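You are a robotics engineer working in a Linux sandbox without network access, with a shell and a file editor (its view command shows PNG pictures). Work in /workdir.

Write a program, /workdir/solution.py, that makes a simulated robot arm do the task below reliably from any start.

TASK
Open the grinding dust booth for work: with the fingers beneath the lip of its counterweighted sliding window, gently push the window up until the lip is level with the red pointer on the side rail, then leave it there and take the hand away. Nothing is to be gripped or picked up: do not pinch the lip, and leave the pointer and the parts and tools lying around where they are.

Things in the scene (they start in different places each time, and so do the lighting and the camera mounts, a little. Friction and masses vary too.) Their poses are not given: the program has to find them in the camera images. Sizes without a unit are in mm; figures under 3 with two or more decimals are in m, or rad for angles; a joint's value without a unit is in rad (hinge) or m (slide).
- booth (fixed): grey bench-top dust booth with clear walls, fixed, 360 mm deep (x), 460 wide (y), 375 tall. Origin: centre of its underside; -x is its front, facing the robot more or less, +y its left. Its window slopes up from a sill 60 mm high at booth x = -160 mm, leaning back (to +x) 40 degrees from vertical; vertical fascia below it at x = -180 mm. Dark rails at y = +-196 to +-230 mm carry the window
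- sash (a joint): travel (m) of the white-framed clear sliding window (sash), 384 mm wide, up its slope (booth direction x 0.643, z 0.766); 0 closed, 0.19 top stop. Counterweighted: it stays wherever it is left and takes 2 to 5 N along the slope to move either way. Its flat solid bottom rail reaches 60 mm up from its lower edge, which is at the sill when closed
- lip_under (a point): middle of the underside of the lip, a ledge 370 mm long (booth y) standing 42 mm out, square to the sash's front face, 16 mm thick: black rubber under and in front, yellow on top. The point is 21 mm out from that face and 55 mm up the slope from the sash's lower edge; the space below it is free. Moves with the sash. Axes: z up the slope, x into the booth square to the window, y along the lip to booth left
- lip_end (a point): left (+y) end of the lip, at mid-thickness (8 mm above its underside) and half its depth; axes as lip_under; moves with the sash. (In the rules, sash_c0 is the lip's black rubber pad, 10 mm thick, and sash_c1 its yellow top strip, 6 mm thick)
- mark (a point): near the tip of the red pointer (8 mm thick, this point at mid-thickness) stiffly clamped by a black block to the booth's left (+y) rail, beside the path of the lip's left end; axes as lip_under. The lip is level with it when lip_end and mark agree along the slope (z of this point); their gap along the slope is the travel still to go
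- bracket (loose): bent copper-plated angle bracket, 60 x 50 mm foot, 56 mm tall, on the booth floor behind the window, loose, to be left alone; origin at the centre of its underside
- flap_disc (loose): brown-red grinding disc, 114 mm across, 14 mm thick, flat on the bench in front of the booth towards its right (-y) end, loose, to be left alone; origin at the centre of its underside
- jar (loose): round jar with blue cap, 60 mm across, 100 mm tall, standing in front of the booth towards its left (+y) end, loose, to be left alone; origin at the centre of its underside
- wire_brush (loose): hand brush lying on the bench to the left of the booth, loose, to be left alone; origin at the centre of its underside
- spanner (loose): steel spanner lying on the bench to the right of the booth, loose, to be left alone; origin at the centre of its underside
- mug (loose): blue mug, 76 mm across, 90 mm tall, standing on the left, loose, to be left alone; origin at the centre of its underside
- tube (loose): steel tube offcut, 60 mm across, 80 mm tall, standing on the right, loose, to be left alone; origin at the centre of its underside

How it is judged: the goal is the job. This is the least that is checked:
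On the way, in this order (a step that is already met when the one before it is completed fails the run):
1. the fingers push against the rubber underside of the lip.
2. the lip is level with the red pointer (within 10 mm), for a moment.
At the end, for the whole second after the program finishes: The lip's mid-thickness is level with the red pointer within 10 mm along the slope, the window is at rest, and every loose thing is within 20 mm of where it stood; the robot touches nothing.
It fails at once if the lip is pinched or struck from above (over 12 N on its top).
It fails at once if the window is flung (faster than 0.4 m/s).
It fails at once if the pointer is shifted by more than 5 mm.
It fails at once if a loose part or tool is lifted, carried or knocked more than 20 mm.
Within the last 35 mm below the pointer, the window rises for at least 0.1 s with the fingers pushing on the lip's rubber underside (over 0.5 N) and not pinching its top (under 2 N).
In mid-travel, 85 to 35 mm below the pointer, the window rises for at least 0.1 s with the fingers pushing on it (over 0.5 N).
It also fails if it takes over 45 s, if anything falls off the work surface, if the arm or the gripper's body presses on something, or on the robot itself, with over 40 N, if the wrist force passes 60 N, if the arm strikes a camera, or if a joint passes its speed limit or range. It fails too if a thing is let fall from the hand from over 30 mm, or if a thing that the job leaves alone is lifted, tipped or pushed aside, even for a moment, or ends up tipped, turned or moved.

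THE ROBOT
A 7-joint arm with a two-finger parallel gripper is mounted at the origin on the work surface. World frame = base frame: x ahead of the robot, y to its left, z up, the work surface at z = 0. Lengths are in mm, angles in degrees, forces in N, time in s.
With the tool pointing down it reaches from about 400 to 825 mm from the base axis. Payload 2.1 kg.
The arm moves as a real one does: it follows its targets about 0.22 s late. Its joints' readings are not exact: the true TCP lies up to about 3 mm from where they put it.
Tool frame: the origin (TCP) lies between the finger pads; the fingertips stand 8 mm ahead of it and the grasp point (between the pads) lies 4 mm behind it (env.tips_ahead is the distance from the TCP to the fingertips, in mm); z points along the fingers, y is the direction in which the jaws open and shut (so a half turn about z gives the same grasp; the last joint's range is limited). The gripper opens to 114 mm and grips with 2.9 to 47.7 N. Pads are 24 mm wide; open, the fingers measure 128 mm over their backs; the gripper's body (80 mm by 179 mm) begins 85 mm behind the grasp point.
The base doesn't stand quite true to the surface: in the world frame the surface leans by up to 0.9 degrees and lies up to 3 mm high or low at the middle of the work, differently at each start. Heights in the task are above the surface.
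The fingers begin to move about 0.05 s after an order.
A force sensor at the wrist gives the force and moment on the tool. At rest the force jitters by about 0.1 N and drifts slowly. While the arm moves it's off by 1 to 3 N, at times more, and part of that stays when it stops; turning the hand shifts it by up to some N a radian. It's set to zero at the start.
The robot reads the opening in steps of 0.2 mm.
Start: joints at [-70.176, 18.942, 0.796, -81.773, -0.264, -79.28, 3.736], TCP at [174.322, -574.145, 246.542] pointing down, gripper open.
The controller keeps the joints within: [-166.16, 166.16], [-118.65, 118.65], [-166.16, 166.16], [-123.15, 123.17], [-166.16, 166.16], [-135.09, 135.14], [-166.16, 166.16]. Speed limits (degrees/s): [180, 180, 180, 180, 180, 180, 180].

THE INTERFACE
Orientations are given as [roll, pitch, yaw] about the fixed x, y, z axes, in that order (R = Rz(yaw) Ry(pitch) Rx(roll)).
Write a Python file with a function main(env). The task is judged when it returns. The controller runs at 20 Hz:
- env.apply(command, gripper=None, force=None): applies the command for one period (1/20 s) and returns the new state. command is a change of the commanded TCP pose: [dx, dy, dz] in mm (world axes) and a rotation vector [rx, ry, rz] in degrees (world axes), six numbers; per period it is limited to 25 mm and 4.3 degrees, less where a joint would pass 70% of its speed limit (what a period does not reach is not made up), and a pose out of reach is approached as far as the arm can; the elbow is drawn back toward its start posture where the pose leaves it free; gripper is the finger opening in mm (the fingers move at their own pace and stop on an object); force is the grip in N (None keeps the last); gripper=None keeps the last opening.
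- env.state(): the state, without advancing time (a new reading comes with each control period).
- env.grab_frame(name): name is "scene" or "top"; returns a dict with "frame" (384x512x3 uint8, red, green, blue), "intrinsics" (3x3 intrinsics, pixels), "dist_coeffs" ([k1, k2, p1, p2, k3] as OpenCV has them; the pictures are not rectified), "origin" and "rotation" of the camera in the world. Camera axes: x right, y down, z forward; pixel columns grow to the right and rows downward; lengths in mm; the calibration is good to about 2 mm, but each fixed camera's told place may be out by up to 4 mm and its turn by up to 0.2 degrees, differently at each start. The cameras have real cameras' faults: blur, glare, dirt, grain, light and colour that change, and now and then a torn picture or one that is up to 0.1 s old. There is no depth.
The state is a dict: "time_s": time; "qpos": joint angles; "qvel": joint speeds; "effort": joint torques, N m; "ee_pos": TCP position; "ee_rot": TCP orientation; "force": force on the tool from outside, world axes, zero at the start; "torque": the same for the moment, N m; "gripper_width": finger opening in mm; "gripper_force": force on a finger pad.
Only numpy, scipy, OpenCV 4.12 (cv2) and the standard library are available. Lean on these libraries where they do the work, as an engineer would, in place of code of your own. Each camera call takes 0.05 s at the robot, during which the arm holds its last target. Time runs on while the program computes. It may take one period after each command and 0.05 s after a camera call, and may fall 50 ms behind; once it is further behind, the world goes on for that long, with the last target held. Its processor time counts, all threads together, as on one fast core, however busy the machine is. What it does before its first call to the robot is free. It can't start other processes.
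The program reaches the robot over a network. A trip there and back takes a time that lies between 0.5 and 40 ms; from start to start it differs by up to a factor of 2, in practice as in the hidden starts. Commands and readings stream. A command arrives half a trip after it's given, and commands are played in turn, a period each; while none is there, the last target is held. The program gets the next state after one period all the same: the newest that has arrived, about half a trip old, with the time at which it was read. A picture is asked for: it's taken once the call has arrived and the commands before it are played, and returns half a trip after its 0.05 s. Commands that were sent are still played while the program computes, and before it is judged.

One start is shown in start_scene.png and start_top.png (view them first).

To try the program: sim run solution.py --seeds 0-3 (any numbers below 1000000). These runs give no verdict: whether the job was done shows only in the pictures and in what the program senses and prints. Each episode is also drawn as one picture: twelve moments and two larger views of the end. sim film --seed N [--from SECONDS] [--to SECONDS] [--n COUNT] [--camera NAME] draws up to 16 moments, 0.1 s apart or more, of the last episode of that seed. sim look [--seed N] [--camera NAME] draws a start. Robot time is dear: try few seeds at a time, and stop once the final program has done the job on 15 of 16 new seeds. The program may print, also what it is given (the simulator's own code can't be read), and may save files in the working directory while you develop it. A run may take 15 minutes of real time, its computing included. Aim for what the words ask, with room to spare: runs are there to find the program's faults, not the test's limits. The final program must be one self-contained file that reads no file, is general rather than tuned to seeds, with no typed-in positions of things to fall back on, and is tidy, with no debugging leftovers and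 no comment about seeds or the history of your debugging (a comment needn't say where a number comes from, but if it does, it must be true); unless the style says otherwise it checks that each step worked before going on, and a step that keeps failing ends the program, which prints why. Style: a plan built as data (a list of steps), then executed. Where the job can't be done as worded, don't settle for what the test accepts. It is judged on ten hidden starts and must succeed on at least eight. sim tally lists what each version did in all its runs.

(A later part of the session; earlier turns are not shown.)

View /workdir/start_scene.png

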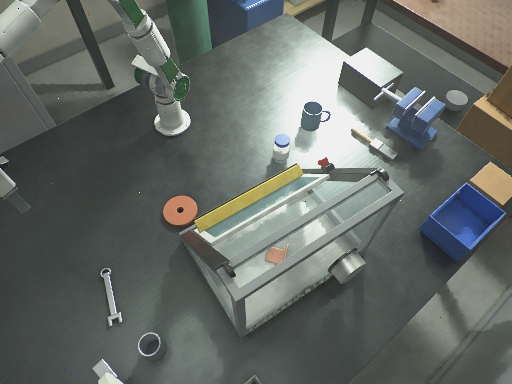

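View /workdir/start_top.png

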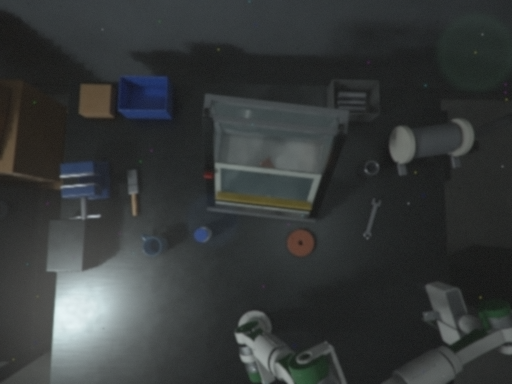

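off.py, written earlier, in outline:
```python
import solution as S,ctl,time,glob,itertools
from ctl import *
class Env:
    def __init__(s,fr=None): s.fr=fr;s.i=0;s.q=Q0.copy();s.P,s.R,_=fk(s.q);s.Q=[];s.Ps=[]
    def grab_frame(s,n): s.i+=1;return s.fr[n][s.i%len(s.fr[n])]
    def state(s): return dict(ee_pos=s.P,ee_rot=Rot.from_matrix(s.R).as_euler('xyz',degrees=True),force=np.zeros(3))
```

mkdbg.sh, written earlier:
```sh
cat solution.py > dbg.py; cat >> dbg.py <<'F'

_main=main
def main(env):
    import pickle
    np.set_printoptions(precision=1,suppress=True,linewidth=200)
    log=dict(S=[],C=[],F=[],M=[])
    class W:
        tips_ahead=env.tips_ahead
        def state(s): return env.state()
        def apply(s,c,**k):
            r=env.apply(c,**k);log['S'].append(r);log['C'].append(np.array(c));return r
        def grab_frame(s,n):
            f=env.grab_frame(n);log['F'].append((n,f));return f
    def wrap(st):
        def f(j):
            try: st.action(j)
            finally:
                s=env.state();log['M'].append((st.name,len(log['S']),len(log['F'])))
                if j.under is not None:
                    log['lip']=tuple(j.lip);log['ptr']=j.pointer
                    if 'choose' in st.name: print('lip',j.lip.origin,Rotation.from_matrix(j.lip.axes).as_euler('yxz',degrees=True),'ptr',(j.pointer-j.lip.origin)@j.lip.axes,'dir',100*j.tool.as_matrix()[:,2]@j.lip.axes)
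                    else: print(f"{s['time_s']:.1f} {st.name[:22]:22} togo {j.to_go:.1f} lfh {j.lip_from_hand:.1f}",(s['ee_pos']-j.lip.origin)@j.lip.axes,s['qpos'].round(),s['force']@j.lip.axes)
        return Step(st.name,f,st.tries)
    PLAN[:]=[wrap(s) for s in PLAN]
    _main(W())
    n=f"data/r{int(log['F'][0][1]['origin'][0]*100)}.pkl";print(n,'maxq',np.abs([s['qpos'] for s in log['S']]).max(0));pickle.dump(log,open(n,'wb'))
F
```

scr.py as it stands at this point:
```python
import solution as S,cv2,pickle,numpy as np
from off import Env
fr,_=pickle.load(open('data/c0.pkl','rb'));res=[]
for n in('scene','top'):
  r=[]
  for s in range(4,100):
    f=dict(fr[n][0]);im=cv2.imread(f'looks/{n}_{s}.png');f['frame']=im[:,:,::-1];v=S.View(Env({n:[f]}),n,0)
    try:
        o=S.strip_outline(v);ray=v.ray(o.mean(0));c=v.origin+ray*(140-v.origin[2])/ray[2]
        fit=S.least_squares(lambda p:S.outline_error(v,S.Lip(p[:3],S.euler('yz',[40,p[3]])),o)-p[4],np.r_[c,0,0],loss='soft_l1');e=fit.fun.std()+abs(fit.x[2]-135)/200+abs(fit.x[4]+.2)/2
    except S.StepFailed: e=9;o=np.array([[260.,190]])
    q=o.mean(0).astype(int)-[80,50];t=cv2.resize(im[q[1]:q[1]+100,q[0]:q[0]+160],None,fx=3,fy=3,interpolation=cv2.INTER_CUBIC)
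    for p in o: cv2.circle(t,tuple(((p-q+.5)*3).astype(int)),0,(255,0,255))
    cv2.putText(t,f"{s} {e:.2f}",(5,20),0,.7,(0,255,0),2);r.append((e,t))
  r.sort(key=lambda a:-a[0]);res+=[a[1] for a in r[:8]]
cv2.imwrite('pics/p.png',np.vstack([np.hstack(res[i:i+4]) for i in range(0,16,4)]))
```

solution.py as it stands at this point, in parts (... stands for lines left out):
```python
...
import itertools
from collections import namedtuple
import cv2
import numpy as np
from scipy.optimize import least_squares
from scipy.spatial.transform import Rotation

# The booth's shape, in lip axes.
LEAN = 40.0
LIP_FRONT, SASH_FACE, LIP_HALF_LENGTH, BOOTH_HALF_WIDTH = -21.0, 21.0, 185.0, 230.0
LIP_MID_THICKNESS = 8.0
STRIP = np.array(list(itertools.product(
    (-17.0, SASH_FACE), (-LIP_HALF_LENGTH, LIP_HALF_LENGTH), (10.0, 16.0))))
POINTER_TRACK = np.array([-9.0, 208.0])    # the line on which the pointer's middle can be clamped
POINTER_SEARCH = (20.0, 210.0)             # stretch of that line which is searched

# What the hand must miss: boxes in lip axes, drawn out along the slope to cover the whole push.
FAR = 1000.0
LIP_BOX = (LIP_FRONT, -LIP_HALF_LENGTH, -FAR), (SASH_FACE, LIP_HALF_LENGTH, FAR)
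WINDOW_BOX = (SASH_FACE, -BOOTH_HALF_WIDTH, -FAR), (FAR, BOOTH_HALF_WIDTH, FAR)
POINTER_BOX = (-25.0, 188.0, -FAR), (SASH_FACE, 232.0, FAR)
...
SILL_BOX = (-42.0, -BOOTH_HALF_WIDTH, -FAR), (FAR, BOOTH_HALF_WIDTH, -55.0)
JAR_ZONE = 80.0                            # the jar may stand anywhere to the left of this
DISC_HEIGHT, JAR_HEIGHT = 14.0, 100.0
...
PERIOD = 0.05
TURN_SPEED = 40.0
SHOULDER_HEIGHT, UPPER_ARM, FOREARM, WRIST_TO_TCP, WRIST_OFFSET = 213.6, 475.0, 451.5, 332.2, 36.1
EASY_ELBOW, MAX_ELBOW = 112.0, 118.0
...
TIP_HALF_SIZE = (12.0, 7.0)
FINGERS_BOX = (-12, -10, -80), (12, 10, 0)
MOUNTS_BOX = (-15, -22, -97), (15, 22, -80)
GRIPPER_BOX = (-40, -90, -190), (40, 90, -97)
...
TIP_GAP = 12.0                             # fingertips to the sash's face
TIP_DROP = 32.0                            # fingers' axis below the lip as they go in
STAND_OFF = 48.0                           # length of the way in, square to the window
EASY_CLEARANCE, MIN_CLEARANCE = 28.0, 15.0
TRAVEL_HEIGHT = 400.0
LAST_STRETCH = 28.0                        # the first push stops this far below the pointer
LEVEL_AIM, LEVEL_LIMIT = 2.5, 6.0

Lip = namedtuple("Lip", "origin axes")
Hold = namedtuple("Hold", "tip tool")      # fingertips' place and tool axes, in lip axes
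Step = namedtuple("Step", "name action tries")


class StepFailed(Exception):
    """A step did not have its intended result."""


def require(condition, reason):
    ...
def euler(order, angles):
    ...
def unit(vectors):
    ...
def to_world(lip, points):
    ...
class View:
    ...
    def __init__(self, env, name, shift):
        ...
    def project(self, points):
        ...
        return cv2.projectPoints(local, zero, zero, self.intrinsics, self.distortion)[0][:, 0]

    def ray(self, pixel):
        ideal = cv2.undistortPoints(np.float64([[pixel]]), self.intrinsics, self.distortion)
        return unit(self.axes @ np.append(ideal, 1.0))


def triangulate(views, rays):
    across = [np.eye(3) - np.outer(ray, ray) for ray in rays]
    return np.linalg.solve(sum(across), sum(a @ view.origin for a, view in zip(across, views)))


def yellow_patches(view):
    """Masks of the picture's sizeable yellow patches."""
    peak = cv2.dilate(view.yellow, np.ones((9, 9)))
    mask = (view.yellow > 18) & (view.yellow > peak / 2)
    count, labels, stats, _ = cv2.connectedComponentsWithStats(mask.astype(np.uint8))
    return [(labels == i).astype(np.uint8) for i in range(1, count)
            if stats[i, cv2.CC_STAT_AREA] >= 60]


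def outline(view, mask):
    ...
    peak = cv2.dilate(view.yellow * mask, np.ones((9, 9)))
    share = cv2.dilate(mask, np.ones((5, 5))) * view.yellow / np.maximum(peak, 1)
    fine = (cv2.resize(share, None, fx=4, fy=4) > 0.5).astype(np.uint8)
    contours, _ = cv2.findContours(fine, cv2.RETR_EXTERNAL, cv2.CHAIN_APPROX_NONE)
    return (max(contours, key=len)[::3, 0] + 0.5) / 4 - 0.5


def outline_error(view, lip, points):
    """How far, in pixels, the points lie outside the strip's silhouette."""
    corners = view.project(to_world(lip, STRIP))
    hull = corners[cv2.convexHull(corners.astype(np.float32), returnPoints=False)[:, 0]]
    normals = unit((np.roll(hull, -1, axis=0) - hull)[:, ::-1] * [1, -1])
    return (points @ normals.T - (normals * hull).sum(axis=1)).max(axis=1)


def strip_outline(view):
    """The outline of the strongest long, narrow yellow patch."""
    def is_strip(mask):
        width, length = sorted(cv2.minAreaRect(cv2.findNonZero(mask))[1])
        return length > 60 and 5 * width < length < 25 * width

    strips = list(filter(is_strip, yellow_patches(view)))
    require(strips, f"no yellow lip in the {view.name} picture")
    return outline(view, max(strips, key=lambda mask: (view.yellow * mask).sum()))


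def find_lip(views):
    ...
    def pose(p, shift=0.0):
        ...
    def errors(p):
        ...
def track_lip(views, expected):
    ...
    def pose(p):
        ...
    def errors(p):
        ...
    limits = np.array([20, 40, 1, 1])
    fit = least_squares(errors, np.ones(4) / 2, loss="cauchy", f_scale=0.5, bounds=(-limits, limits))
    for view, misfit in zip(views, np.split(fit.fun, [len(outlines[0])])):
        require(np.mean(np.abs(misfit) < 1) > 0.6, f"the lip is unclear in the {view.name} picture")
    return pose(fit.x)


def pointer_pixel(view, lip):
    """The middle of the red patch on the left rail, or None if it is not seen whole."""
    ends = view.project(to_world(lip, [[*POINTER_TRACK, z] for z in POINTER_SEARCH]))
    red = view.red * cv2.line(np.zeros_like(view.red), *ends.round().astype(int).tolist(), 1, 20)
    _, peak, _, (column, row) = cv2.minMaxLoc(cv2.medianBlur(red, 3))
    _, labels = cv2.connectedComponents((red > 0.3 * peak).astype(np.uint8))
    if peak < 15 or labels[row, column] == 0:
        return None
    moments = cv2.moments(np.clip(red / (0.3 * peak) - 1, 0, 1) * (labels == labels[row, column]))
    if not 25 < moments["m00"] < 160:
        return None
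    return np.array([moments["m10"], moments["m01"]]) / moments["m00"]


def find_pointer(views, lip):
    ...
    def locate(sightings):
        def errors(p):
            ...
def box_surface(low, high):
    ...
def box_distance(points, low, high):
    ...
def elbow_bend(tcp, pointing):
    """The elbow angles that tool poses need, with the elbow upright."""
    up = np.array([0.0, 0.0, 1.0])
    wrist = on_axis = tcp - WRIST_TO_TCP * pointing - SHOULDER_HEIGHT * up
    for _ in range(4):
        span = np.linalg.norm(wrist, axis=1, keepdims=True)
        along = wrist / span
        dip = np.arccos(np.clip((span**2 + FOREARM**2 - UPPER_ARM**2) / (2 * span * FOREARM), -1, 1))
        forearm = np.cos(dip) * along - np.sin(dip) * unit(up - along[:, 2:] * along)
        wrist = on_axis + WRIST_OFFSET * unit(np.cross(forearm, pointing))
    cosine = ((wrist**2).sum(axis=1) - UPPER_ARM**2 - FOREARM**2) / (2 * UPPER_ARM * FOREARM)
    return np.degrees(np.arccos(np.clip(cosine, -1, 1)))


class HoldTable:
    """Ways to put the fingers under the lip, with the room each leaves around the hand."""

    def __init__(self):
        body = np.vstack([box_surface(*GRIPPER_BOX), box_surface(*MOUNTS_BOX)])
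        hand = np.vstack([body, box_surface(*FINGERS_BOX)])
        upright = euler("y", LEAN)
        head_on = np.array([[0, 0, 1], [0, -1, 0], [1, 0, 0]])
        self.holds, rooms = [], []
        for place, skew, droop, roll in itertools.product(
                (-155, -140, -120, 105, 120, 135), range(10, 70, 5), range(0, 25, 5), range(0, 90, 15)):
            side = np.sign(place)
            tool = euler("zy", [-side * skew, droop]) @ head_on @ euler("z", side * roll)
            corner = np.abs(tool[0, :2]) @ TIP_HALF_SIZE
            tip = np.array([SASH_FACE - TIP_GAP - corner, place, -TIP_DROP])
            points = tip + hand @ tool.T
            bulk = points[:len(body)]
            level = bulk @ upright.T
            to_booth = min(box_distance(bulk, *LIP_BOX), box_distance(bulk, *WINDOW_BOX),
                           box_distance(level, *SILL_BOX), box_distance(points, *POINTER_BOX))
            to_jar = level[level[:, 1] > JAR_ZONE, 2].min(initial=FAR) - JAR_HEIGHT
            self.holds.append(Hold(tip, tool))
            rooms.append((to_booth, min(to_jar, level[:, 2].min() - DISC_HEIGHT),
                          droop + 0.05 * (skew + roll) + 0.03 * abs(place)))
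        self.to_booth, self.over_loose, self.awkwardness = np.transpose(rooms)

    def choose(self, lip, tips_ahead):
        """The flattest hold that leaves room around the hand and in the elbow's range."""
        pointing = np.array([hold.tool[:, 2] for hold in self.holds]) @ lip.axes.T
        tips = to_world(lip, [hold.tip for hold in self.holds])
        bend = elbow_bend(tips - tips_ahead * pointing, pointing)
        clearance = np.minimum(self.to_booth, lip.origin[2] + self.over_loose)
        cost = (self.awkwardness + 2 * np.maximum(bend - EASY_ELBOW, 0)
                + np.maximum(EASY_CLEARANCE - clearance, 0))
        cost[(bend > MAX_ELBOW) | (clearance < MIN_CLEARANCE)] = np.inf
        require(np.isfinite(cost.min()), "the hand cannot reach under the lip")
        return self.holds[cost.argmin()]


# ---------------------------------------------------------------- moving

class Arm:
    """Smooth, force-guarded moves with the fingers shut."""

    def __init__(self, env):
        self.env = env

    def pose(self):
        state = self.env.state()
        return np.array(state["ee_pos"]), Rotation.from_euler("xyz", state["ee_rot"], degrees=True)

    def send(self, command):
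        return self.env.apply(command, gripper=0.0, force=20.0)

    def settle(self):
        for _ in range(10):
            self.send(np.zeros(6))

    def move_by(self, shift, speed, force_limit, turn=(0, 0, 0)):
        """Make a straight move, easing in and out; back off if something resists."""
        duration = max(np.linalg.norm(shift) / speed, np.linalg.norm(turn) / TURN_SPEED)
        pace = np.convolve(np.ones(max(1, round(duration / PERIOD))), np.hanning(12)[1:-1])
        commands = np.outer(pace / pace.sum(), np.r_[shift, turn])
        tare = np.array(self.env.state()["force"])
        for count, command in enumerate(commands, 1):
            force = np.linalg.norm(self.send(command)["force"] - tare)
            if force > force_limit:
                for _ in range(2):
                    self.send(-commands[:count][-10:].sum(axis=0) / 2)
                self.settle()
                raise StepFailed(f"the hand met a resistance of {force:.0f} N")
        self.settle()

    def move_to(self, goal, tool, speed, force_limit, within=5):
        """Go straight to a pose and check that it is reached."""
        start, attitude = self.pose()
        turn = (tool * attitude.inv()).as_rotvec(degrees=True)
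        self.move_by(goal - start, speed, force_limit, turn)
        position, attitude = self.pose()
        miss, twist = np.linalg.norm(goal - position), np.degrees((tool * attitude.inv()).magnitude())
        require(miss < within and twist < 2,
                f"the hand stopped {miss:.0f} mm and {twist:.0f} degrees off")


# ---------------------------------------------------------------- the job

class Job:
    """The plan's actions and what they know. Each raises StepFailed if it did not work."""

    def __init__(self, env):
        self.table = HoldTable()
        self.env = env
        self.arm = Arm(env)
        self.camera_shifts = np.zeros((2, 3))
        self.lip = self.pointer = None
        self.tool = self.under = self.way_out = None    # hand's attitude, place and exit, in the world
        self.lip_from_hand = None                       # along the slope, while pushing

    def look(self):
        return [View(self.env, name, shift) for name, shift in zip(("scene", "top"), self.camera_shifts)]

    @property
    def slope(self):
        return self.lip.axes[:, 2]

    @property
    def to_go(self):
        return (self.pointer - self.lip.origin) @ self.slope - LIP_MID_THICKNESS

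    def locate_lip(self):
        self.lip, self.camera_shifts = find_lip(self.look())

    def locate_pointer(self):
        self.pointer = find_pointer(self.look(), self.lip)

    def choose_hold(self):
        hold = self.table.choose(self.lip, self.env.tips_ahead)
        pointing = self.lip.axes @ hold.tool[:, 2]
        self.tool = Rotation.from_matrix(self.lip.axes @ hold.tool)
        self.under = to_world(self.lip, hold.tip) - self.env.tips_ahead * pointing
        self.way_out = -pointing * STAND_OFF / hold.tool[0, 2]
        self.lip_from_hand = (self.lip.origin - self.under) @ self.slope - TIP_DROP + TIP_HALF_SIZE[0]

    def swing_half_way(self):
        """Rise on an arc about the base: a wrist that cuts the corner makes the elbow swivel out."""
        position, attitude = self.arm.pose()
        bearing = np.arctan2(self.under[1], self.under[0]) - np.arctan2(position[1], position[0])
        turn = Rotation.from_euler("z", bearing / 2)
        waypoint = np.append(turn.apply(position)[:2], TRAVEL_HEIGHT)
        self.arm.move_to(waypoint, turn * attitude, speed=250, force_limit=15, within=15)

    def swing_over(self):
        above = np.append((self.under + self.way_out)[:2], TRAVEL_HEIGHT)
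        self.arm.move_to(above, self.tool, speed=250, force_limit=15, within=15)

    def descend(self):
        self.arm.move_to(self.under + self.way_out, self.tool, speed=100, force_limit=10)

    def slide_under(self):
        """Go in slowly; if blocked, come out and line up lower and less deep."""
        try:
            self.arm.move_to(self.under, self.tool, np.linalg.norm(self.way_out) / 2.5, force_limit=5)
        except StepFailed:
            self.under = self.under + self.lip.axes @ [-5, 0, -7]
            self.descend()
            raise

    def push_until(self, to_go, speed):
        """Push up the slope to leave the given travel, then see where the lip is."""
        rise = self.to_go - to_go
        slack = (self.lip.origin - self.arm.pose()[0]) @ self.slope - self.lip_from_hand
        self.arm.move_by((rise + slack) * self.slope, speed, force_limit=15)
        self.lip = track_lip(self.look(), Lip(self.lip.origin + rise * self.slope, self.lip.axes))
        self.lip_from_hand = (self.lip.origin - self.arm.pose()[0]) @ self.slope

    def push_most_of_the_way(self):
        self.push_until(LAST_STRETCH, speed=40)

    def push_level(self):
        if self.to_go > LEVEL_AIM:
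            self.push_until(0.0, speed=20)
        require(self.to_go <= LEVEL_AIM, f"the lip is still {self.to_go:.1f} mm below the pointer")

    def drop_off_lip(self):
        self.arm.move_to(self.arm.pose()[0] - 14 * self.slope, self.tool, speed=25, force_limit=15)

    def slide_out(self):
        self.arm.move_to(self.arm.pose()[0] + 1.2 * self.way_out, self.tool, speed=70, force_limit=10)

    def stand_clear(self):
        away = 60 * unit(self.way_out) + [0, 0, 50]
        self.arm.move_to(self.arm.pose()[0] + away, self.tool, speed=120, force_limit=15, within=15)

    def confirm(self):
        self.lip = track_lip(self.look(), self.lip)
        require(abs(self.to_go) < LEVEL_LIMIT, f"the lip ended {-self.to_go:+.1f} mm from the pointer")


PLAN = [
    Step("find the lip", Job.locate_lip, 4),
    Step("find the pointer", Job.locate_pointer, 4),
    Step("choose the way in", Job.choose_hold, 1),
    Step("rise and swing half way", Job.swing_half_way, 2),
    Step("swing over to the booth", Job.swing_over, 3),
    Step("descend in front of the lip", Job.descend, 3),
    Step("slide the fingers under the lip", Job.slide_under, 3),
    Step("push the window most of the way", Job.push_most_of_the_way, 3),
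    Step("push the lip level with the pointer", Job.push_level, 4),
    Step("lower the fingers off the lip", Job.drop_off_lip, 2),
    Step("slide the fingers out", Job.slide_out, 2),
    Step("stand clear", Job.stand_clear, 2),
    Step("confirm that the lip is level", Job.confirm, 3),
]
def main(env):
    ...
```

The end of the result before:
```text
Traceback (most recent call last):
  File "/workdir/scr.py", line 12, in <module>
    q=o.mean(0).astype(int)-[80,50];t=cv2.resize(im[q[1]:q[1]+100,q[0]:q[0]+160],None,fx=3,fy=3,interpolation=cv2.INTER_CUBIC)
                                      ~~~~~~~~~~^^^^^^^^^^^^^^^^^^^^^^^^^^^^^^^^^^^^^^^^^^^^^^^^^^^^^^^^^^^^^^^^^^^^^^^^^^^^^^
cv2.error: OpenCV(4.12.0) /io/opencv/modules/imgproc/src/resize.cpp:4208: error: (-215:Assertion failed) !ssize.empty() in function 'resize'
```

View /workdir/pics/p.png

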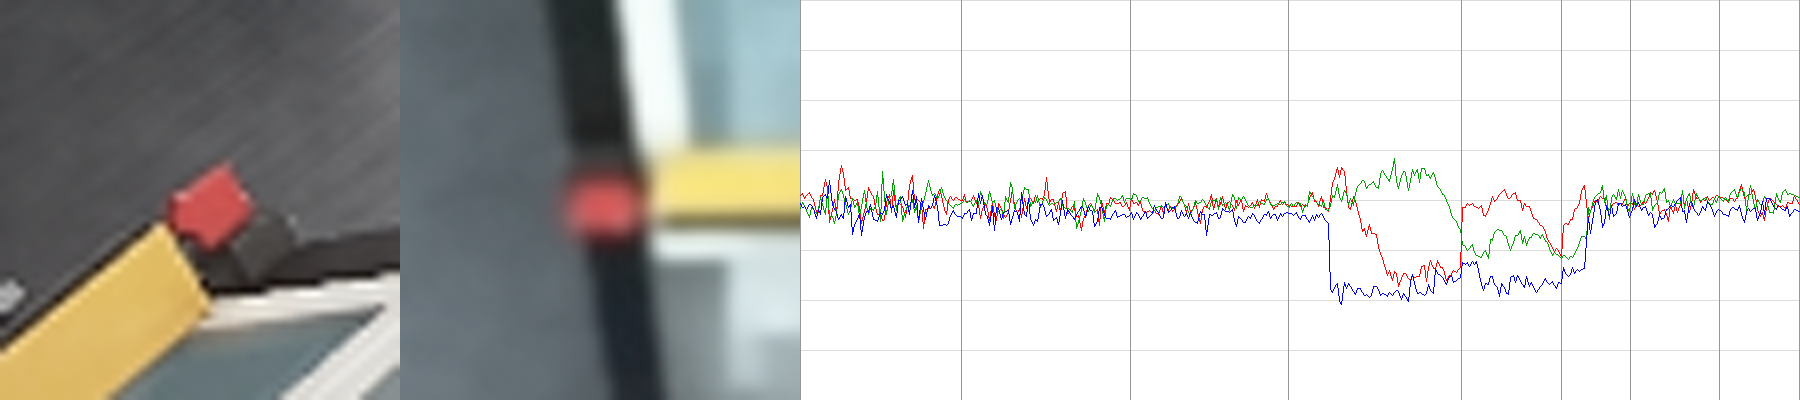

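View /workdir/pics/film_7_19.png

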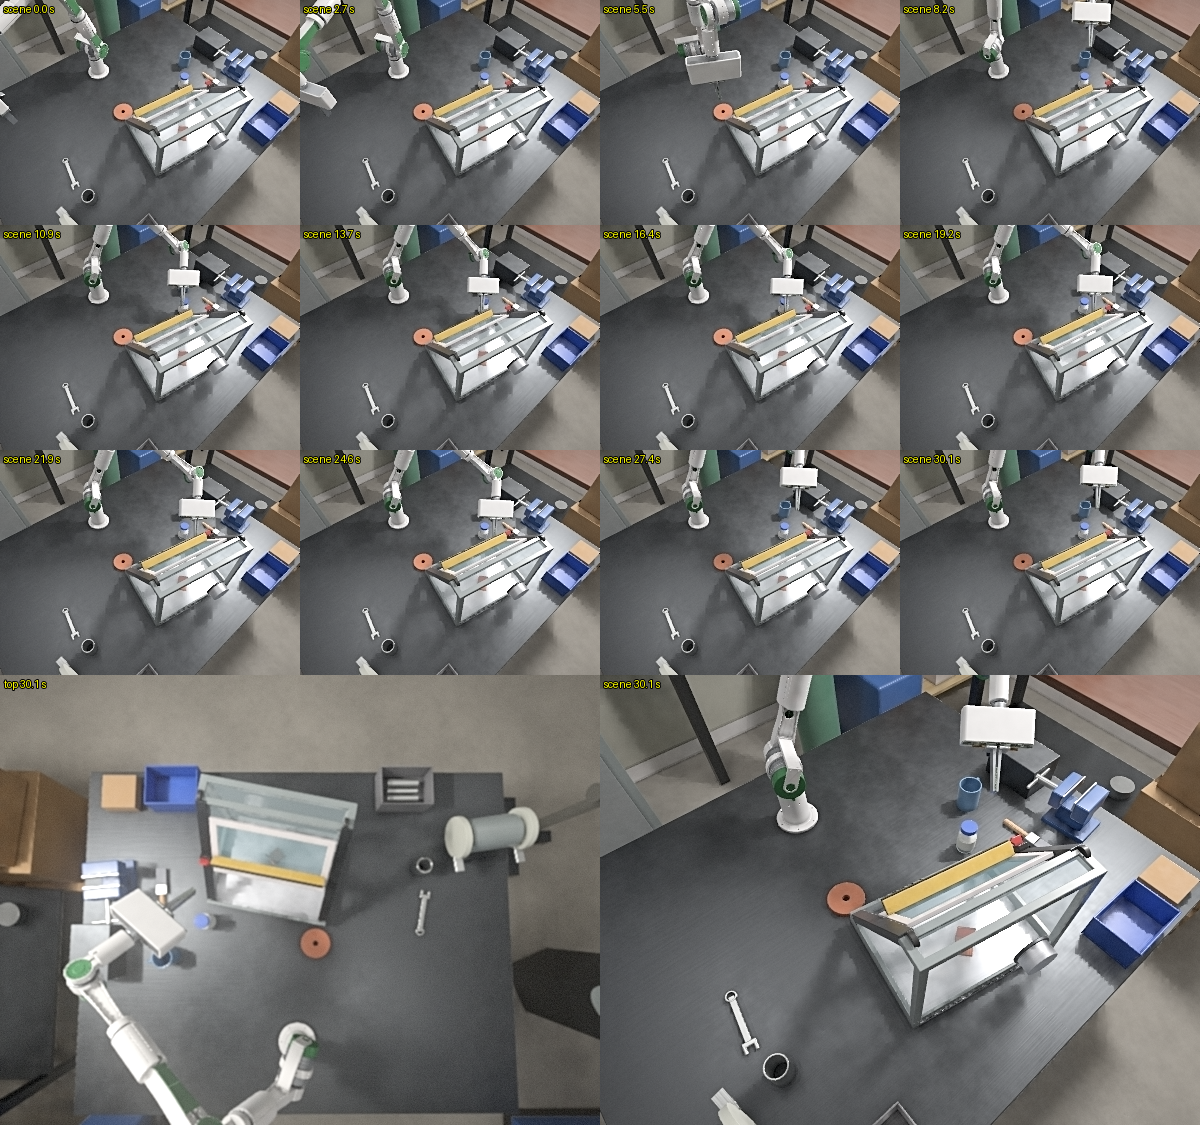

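```bash
cd /workdir; sed -i 's/q=o.mean(0).astype(int)-\[80,50\]/q=np.clip(o.mean(0).astype(int)-[80,50],0,[352,284])/' scr.py; python3 scr.py
```

View /workdir/pics/p.png

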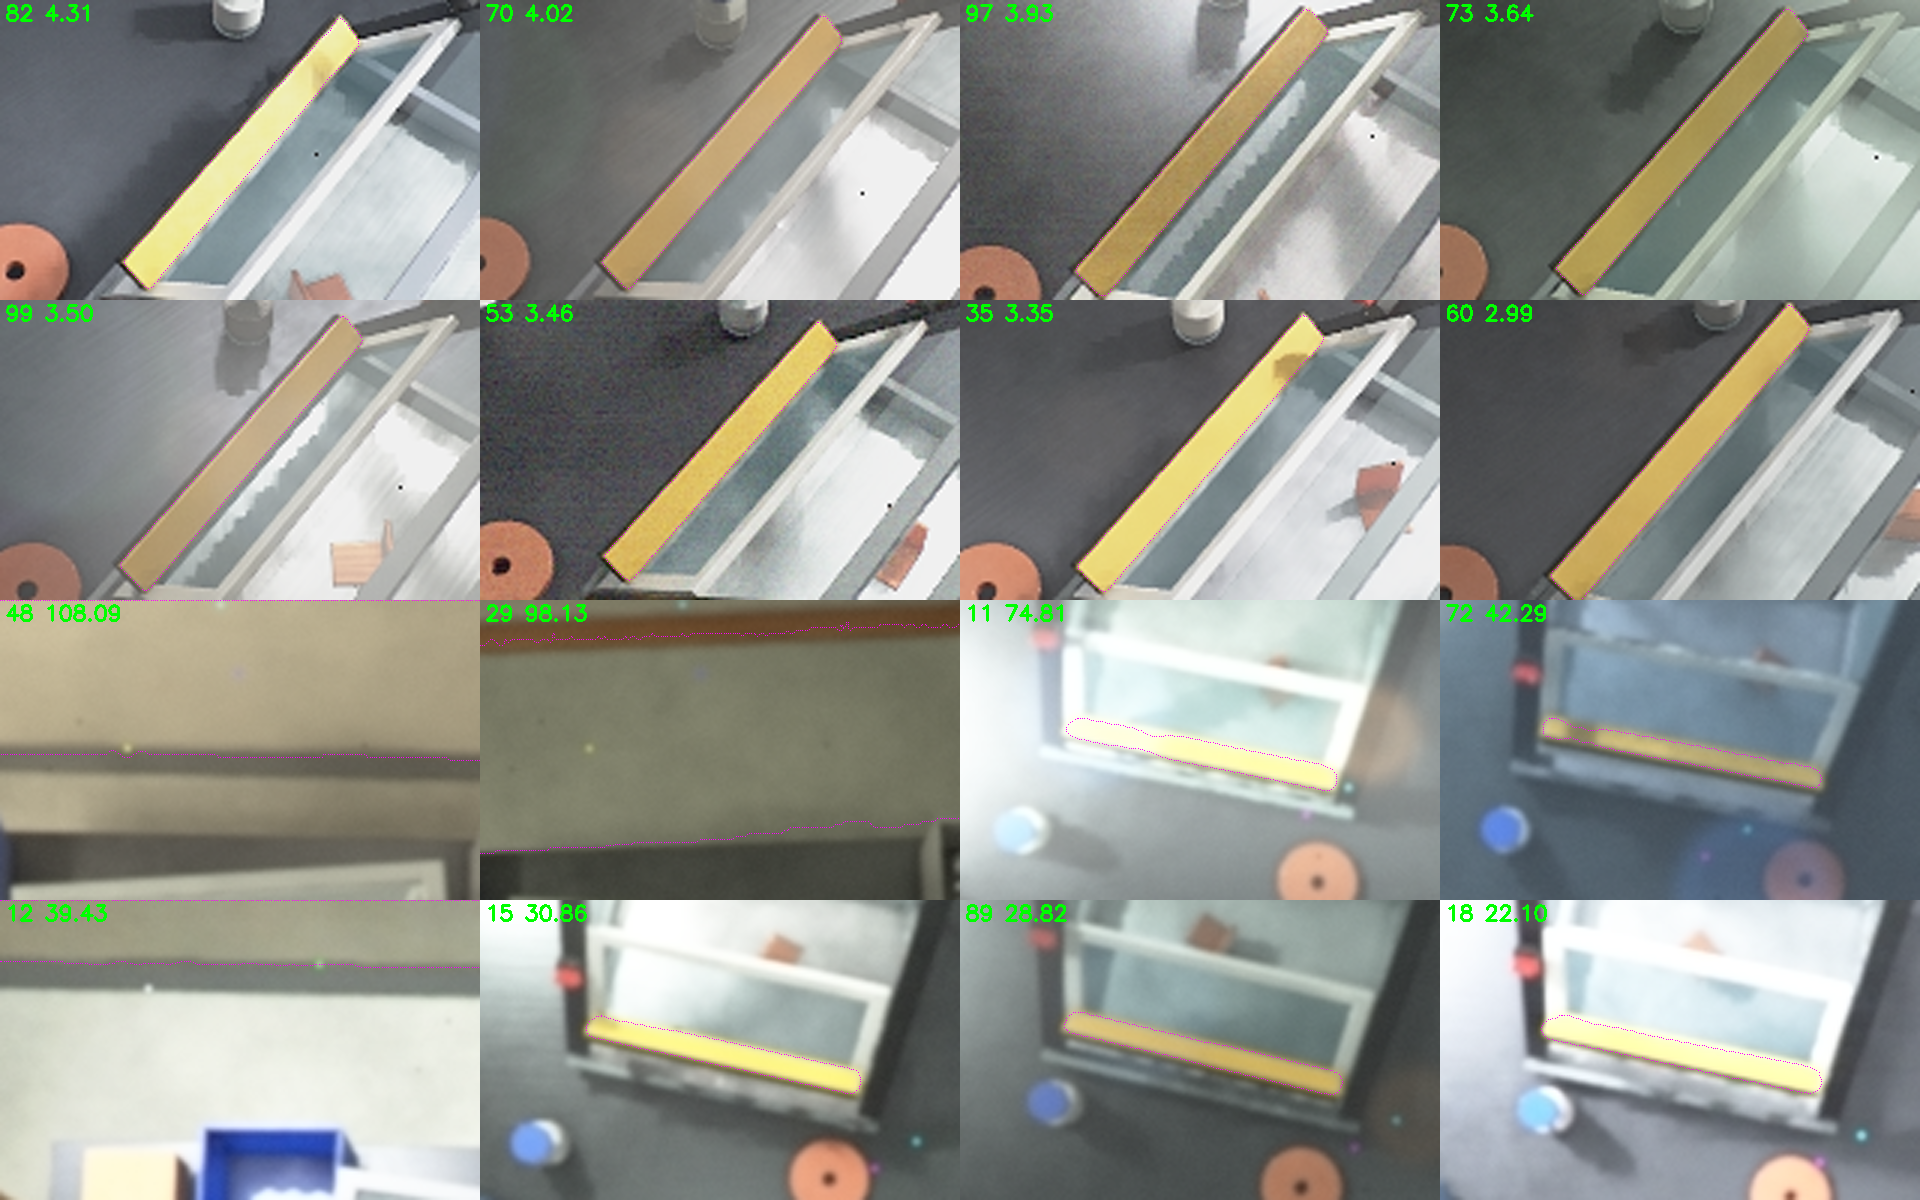

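```bash
cd /workdir; python3 - <<'E'
s=open('solution.py').read()
a=s.index("def strip_outline");b=s.index("def pointer_pixel")
s=s[:a]+'''def rough_lip(view):
    """A first guess at the lip from one view: the yellowest narrow patch of about its length."""
    guesses = []
    for mask in yellow_patches(view):
        centre, size, angle = cv2.minAreaRect(cv2.findNonZero(mask))
        half = euler("z", angle)[:2, np.argmax(size)] * max(size) / 2
        rays = np.array([view.ray(centre + half), view.ray(centre - half)])
        ends = view.origin + rays * (STRIP_HEIGHT - view.origin[2]) / rays[:, 2:]
        span = np.diff(ends[np.argsort(ends[:, 1])], axis=0)[0]
        if 0.5 < np.linalg.norm(span) / (2 * LIP_HALF_LENGTH) < 1.2 and max(size) > 4 * min(size):
            axes = euler("yz", [LEAN, np.degrees(np.arctan2(-span[0], span[1]))])
            guesses.append((view.yellow[mask > 0].mean(),
                            Lip(ends.mean(axis=0) - axes @ STRIP.mean(axis=0), axes)))
    require(guesses, f"no yellow lip in the {view.name} picture")
    return max(guesses, key=lambda guess: guess[0])[1]


def strip_outline(view, lip):
    """The outlines of the yellow patches on the lip's line; glare or the hand may split it."""
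    reach = STRIP * [1, 1.8, 1]
    pieces = [outline(view, mask) for mask in yellow_patches(view)
              if np.median(outline_error(view, lip, cv2.findNonZero(mask)[:, 0], reach)) < 2]
    require(pieces, f"the lip is not where it should be in the {view.name} picture")
    return np.vstack(pieces)


def fit_outlines(views, outlines, poses, limits):
    """Fit the parameters of poses(p), which gives the lip as each camera sees it."""
    def errors(p):
        return [outline_error(view, lip, points) - bloom
                for view, lip, points, bloom in zip(views, poses(p[2:]), outlines, p[:2])]

    limits = np.r_[1, 1, limits]
    p = np.full(len(limits), 0.5)
    for loss in ("soft_l1", "cauchy"):
        p = least_squares(lambda p: np.concatenate(errors(p)), p, loss=loss, f_scale=0.5,
                          bounds=(-limits, limits), ftol=1e-5).x
    for view, misfit in zip(views, errors(p)):
        require(np.mean(np.abs(misfit) < 1) > 0.65,
                f"the yellow in the {view.name} picture does not match the lip's shape")
    return p[2:]


def find_lip(views):
    """Fit the lip's pose to both views.

    Also returns a small shift for each camera, which makes the two agree about the lip.
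    """
    guesses = [rough_lip(view) for view in views]
    outlines = [strip_outline(view, guess) for view, guess in zip(views, guesses)]
    origin, axes = guesses[-1]
    apart = np.outer([1, -1], unit(np.cross(*[origin - view.origin for view in views])))

    def pose(p, shift=0.0):
        return Lip(origin + p[:3] - shift, euler("xz", p[3:5]) @ axes)

    p = fit_outlines(views, outlines, lambda p: [pose(p, shift) for shift in p[5] * apart],
                     limits=[100, 120, 70, 2, 10, 12])
    return pose(p), p[5] * apart


def track_lip(views, expected):
    """Fit the lip near where it is expected."""
    def pose(p):
        return Lip(to_world(expected, [p[0], 0, p[1]]), expected.axes)

    outlines = [strip_outline(view, expected) for view in views]
    return pose(fit_outlines(views, outlines, lambda p: [pose(p)] * 2, limits=[20, 40]))


'''+s[b:]
a=s.index("def triangulate");b=s.index("def yellow_patches");s=s[:a]+s[b:]
s=s.replace("def outline_error(view, lip, points):","def outline_error(view, lip, points, strip=STRIP):").replace("to_world(lip, STRIP))","to_world(lip, strip))")
s=s.replace("POINTER_TRACK = ","STRIP_HEIGHT = 130.0                       # above the bench when closed; scales the first guess\nPOINTER_TRACK = ")
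open('solution.py','w').write(s)
E
python3 off.py | head -5
cat > scr.py <<'E'
import solution as S,cv2,pickle,numpy as np
from off import Env
fr,_=pickle.load(open('data/c0.pkl','rb'));res=[];J=[]
for n in('scene','top'):
  r=[]
  for s in range(4,100):
    f=dict(fr[n][0]);im=cv2.imread(f'looks/{n}_{s}.png');f['frame']=im[:,:,::-1];v=S.View(Env({n:[f]}),n,0)
    g=S.rough_lip(v);o=S.strip_outline(v,g);P=lambda p:S.Lip(g.origin+p[:3],S.euler('z',p[3])@g.axes)
    fit=S.least_squares(lambda p:S.outline_error(v,P(p),o)-p[4],np.ones(5)/2,loss='soft_l1');e=np.mean(abs(fit.fun)>.7);lip=P(fit.x)
    px=S.pointer_pixel(v,lip)
    if px is None: print('no pointer',n,s)
    elif n=='top':
        try: z=(S.find_pointer([v,v],lip)-lip.origin)@lip.axes
        except S.StepFailed as x: print(s,x)
        b=im[...,0].astype(np.float32)-im[...,2];m=np.zeros_like(b);U=lip.axes@S.euler('y',-40)
        cv2.circle(m,tuple(v.project(lip.origin+U@[-130,190,-30])[0].astype(int)),22,1,-1);c=cv2.minMaxLoc(cv2.GaussianBlur(b,(0,0),4)*m)[3];ray=v.ray(c)
        J.append([*((v.origin+ray*(100-v.origin[2])/ray[2]-g.origin)@U)[:2],*z])
    q=np.clip(o.mean(0).astype(int)-[80,50],0,[352,284]);t=cv2.resize(im[q[1]:q[1]+100,q[0]:q[0]+160],None,fx=3,fy=3,interpolation=cv2.INTER_CUBIC)
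    for p in o: cv2.circle(t,tuple(((p-q+.5)*3).astype(int)),1,(255,0,255))
    cv2.putText(t,f"{s} {e:.2f}",(5,20),0,.7,(0,255,0),2);r.append((e,t))
  r.sort(key=lambda a:-a[0]);res+=[a[1] for a in r[:8]]
print(np.percentile(J,[0,5,50,95,100],axis=0))
cv2.imwrite('pics/p.png',np.vstack([np.hstack(res[i:i+4]) for i in range(0,16,4)]))
E
python3 scr.py
```

View /workdir/pics/p.png

```text
0.3737013339996338
[553.9 -18.7 149.5] [ 40.    0.1 -12.1] [1.1 1.5 0.1] [ -8.1 207.4 144.8] 136.84915446787815 136.8491387398562 0.2386324405670166
[492.1 -59.7 120.4] [40.   0.2  2.1] [-0.8 -1.   0. ] [ -9.9 209.  129.7] 121.73201529835723 121.73201671820055 0.20734119415283203
[531.4  66.7 114.3] [39.9  0.5 11.2] [0.5 0.6 0.1] [ -8.  209.1 126.3] 118.28657412249545 118.28656852507962 0.19640040397644043
[520.4 -17.1 139.5] [ 40.1   0.8 -10.4] [0.3 0.5 0. ] [ -9.  208.1 136.7] 128.69231991561438 128.6923336049479 0.20710539817810059
no pointer scene 5
no pointer scene 12
no pointer scene 13
no pointer scene 55
no pointer scene 58
no pointer scene 59
no pointer scene 73
no pointer scene 87
[[-163.2  177.2  -10.5  203.1   77.1]
 [-156.   187.2   -9.8  206.3   86.7]
 [-126.1  212.4   -9.3  209.1  123.7]
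 [ -94.2  241.5   -8.4  211.7  163.9]
 [ -81.2  251.2   -7.2  213.2  172.6]]
```

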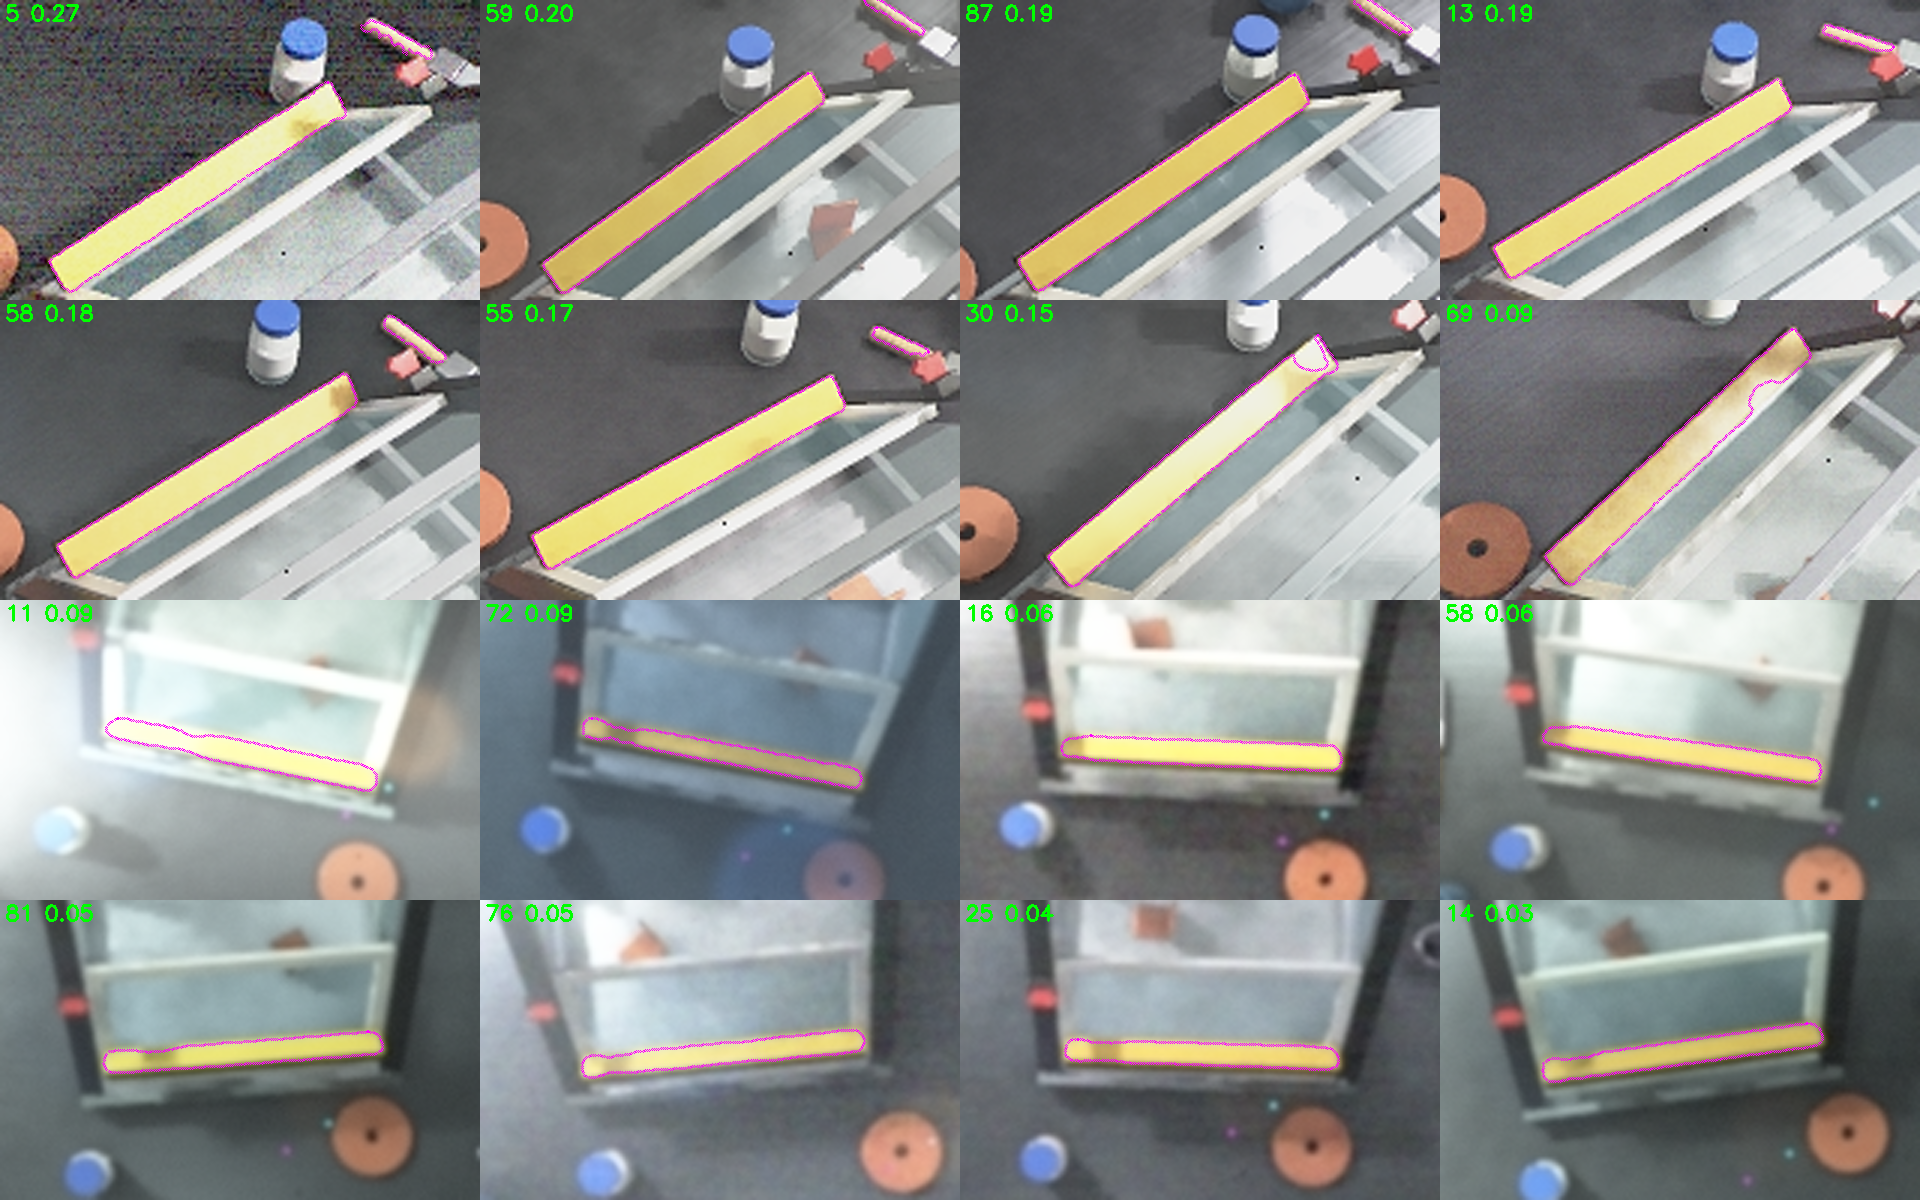

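```bash
cd /workdir; python3 - <<'E'
s=open('solution.py').read()
def rep(a,b):
    global s
    assert a in s,a
    s=s.replace(a,b)
rep("def outline_error(view, lip, points, strip=STRIP):","def outline_error(view, lip, points):");rep("to_world(lip, strip))","to_world(lip, STRIP))")
rep("    reach = STRIP * [1, 1.8, 1]\n","");rep("[:, 0], reach)) < 2","[:, 0])) < 3");rep("on the lip's line; glare","on the lip; glare")
rep('''            to_jar = level[level[:, 1] > JAR_ZONE, 2]''','''            swept = np.vstack([level, (points - tool[:, 2] * STAND_OFF / tool[0, 2]) @ upright.T])
            to_jar = swept[swept[:, 1] > JAR_ZONE, 2]''')
rep('"name action tries")','"name action tries on_failure", defaults=[()])')
s=s[:s.index("PLAN = [")]+'''WITHDRAW = [
    Step("lower the fingers off the lip", Job.drop_off_lip, 2),
    Step("slide the fingers out", Job.slide_out, 2),
    Step("stand clear", Job.stand_clear, 2),
]

PLAN = [
    Step("find the lip", Job.locate_lip, 4),
    Step("find the pointer", Job.locate_pointer, 4),
    Step("choose the way in", Job.choose_hold, 1),
    Step("rise and swing half way", Job.swing_half_way, 2),
    Step("swing over to the booth", Job.swing_over, 3),
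    Step("descend in front of the lip", Job.descend, 3),
    Step("slide the fingers under the lip", Job.slide_under, 3),
    Step("push the window most of the way", Job.push_most_of_the_way, 3, on_failure=WITHDRAW),
    Step("push the lip level with the pointer", Job.push_level, 4, on_failure=WITHDRAW),
    *WITHDRAW,
    Step("confirm that the lip is level", Job.confirm, 3),
]


def execute(plan, job):
    """Run the steps in order; give up at one that keeps failing."""
    for step in plan:
        for attempt in range(1, step.tries + 1):
            try:
                step.action(job)
                break
            except StepFailed as reason:
                print(f"{step.name}, try {attempt} of {step.tries}: {reason}")
        else:
            print(f"Stopped: could not {step.name}.")
            execute(step.on_failure, job)
            return False
    return True


def main(env):
    job = Job(env)
    if execute(PLAN, job):
        print(f"Window open: the lip is {-job.to_go:+.1f} mm from the pointer.")
'''
open('solution.py','w').write(s)
E
python3 off.py | grep -v '(-1[245]' | cut -c1-120; sh mkdbg.sh; for s in 12 11 30 69; do sim run dbg.py --seeds $s | grep -v -e swing -e 'stand cl' -e 'fingers out'; done
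```

```text
0.4558384418487549
[553.9 -18.7 149.5] [ 40.    0.1 -12.1] [1.1 1.5 0.1] [ -8.1 207.4 144.8] 136.84915446787815 136.8491387398562 0.2560327
[492.1 -59.7 120.4] [40.   0.2  2.1] [-0.8 -1.   0. ] [ -9.9 209.  129.7] 121.73201529835723 121.73201671820055 0.219497
[531.4  66.7 114.3] [39.9  0.5 11.2] [0.5 0.6 0.1] [ -8.  209.1 126.3] 118.28657412249545 118.28656852507962 0.217327594
[520.4 -17.1 139.5] [ 40.1   0.8 -10.4] [0.3 0.5 0. ] [ -9.  208.1 136.7] 128.69231991561438 128.6923336049479 0.2287523
475 81 -13 (135, 25, 10, 30) clr 18 17 [113.9] swing -101 [  62.   27.  -10. -112.  -47.  -62.  135.] [ 70.  27.  42. 11
475 101 -13 (135, 25, 10, 30) clr 18 17 [111.6] swing -100 [  64.   28.  -11. -110.  -45.  -63.  135.] [ 70.  28.  41. 1
475 141 -13 (135, 15, 20, 0) clr 27 26 [109.8] swing -93 [  59.   23.   -9. -108.  -37.  -56.   91.] [ 70.  23.  33. 109
540 141 -13 (105, 10, 20, 0) clr 33 27 [110.5] swing -92 [  52.   22.  -10. -109.  -38.  -47.   85.] [ 70.  22.  30. 109
seed 12: ran (30.52 s)
  peaks (forces smoothed over 0.04 s; joint_speed as a share of its limit): {'wrist_N': 3.92, 'joint_speed': 0.24}
  printed:
    lip [510.1 114.1 117.6] [40.  -0.3 -8.2] ptr [ -9.2 208.4 110.8] dir [42.3 90.6 -0. ]
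    11.3 descend in front of th togo 102.8 lfh 12.0 [ -51.4 -265.   -31.7] [ -62.   33.    8. -112.   56.  -89. -126.] [ 0.3 -0.   0.1]
    14.8 slide the fingers unde togo 102.8 lfh 12.0 [  -3.3 -161.9  -32.1] [ -54.   34.   12. -119.   65.  -78. -129.] [0.5 0.1 0.4]
    18.8 push the window most o togo 35.1 lfh 4.9 [  -2.3 -162.1   -4.9] [ -51.   28.   14. -112.   67.  -80. -116.] [-2.3 -0.4 -2.4]
    22.3 push the lip level wit togo -0.1 lfh 5.0 [  -2.  -162.1   -5. ] [ -51.   27.   15. -109.   67.  -81. -112.] [-2.2  0.2 -2.4]
    23.8 lower the fingers off  togo -0.1 lfh 5.0 [  -1.9 -162.5  -18.9] [ -51.   27.   14. -110.   67.  -81. -114.] [0.6 0.3 0.3]
    29.2 confirm that the lip i togo -0.3 lfh 5.0 [-116.9 -340.5   19.4] [ -68.   25.   14.  -96.   57. -101. -104.] [0.4 0.  0.5]
    Window open: the lip is +0.3 mm from the pointer.
    data/r96013.pkl maxq [ 70.1  33.7  14.6 119.1  67.3 108.5 128.8]
seed 12 drawn, picture: /workdir/pics/film_9_12.png
1 run
seed 11: ran (31.8 s, 0.06 s of it while the program computed)
  peaks (forces smoothed over 0.04 s; joint_speed as a share of its limit): {'wrist_N': 5.0, 'joint_speed': 0.24}
  printed:
    lip [494.5  28.7 116.6] [ 40.   -0.2 -11.8] ptr [ -9.4 209.8 168.9] dir [42.3 90.6  0. ]
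    11.2 descend in front of th togo 160.9 lfh 12.0 [ -51.5 -265.5  -31.8] [ -73.   35.   12. -108.   51.  -91. -123.] [ 0.3 -0.7 -0.3]
    14.7 slide the fingers unde togo 160.9 lfh 12.0 [  -3.2 -161.9  -32. ] [ -67.   35.   16. -116.   58.  -80. -126.] [-0.  -0.4 -0.1]
    20.2 push the window most o togo 30.5 lfh 9.4 [  -2.2 -162.    -9.4] [ -61.   28.   17. -104.   63.  -85. -108.] [ 0.1 -3.1 -3.1]
    23.5 push the lip level wit togo -0.0 lfh 9.6 [  -2.3 -162.2   -9.6] [ -60.   28.   18. -101.   63.  -85. -105.] [ 1.6 -0.2 -3.4]
    25.0 lower the fingers off  togo -0.0 lfh 9.6 [  -2.3 -163.4  -23.5] [ -60.   28.   18. -102.   63.  -85. -106.] [ 0.4 -0.6 -0.4]
    30.4 confirm that the lip i togo -0.6 lfh 9.6 [-117.2 -340.5   14.3] [ -76.   28.   20.  -85.   56. -105.  -97.] [-0.  -0.8 -0.4]
    Window open: the lip is +0.6 mm from the pointer.
    data/r95353.pkl maxq [ 76.4  35.5  19.6 115.8  63.6 112.2 126.4]
seed 11 drawn, picture: /workdir/pics/film_10_11.png
1 run
seed 30: ran (29.67 s, 0.06 s of it while the program computed)
  peaks (forces smoothed over 0.04 s; joint_speed as a share of its limit): {'wrist_N': 4.78, 'joint_speed': 0.23}
  printed:
    lip [517.5 -16.2 131.5] [40.1 -1.1  2.4] ptr [ -9.1 208.2 144.1] dir [76.6 64.3 -0. ]
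    10.5 descend in front of th togo 136.1 lfh 12.0 [ -49.9 -186.4  -32.1] [ -60.   24.    7. -110.   57.  -76. -105.] [ 0.4 -0.5 -0.5]
    14.0 slide the fingers unde togo 136.1 lfh 12.0 [  -1.1 -143.3  -31.5] [ -56.   26.   10. -112.   61.  -69. -107.] [ 0.2 -0.5 -0.3]
    19.0 push the window most o togo 29.0 lfh 10.9 [  -0.1 -143.1  -10.9] [ -51.   22.   12. -102.   60.  -71.  -90.] [-0.  -2.6 -3.3]
    22.2 push the lip level wit togo -0.2 lfh 11.2 [   0.3 -143.6  -11.2] [-50.  21.  13. -99.  60. -72. -87.] [-1.2  0.3 -3.5]
    23.7 lower the fingers off  togo -0.2 lfh 11.2 [   0.2 -144.3  -25.2] [ -50.   21.   12. -100.   60.  -72.  -89.] [ 0.2 -0.6 -0.3]
    28.3 confirm that the lip i togo -0.1 lfh 11.2 [-135.5 -231.7   13.1] [-61.  17.  10. -90.  55. -89. -82.] [ 0.1 -0.5 -0.3]
    Window open: the lip is +0.1 mm from the pointer.
    data/r95198.pkl maxq [ 70.1  26.   12.6 112.4  60.5  98.9 106.7]
seed 30 drawn, picture: /workdir/pics/film_11_30.png
1 run
seed 69: ran (29.27 s, 0.12 s of it while the program computed)
  peaks (forces smoothed over 0.04 s; joint_speed as a share of its limit): {'wrist_N': 5.54, 'joint_speed': 0.22}
  printed:
    lip [538.  -11.4 138. ] [39.9  0.7  6. ] ptr [ -8.9 206.3 148.4] dir [81.9 57.4 -0. ]
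    10.5 descend in front of th togo 140.4 lfh 12.0 [ -49.5 -178.   -31.4] [ -57.   24.    8. -109.   59.  -73. -104.] [-0.3  1.2  0.7]
    14.0 slide the fingers unde togo 140.4 lfh 12.0 [  -1.6 -144.6  -32.4] [ -54.   26.   11. -111.   62.  -67. -105.] [-0.4  1.2  0.8]
    19.0 push the window most o togo 23.6 lfh 16.4 [  -1.5 -144.3  -16.4] [-48.  22.  13. -99.  60. -69. -88.] [-3.8  2.1 -2.4]
    21.9 push the lip level wit togo -0.0 lfh 16.5 [  -1.  -144.5  -16.5] [-48.  22.  13. -97.  59. -69. -85.] [-3.6  2.4 -2.7]
    23.4 lower the fingers off  togo -0.0 lfh 16.5 [  -1.  -144.6  -29.8] [-48.  22.  13. -98.  60. -69. -87.] [-0.1  1.5  0.6]
    27.9 confirm that the lip i togo -0.1 lfh 16.5 [-139.6 -218.6    7.9] [-58.  17.  11. -89.  55. -86. -80.] [-0.5  1.4  0.8]
    Window open: the lip is +0.1 mm from the pointer.
    data/r96933.pkl maxq [ 70.1  26.1  13.2 110.8  61.6  99.3 105. ]
seed 69 drawn, picture: /workdir/pics/film_12_69.png
1 run
```

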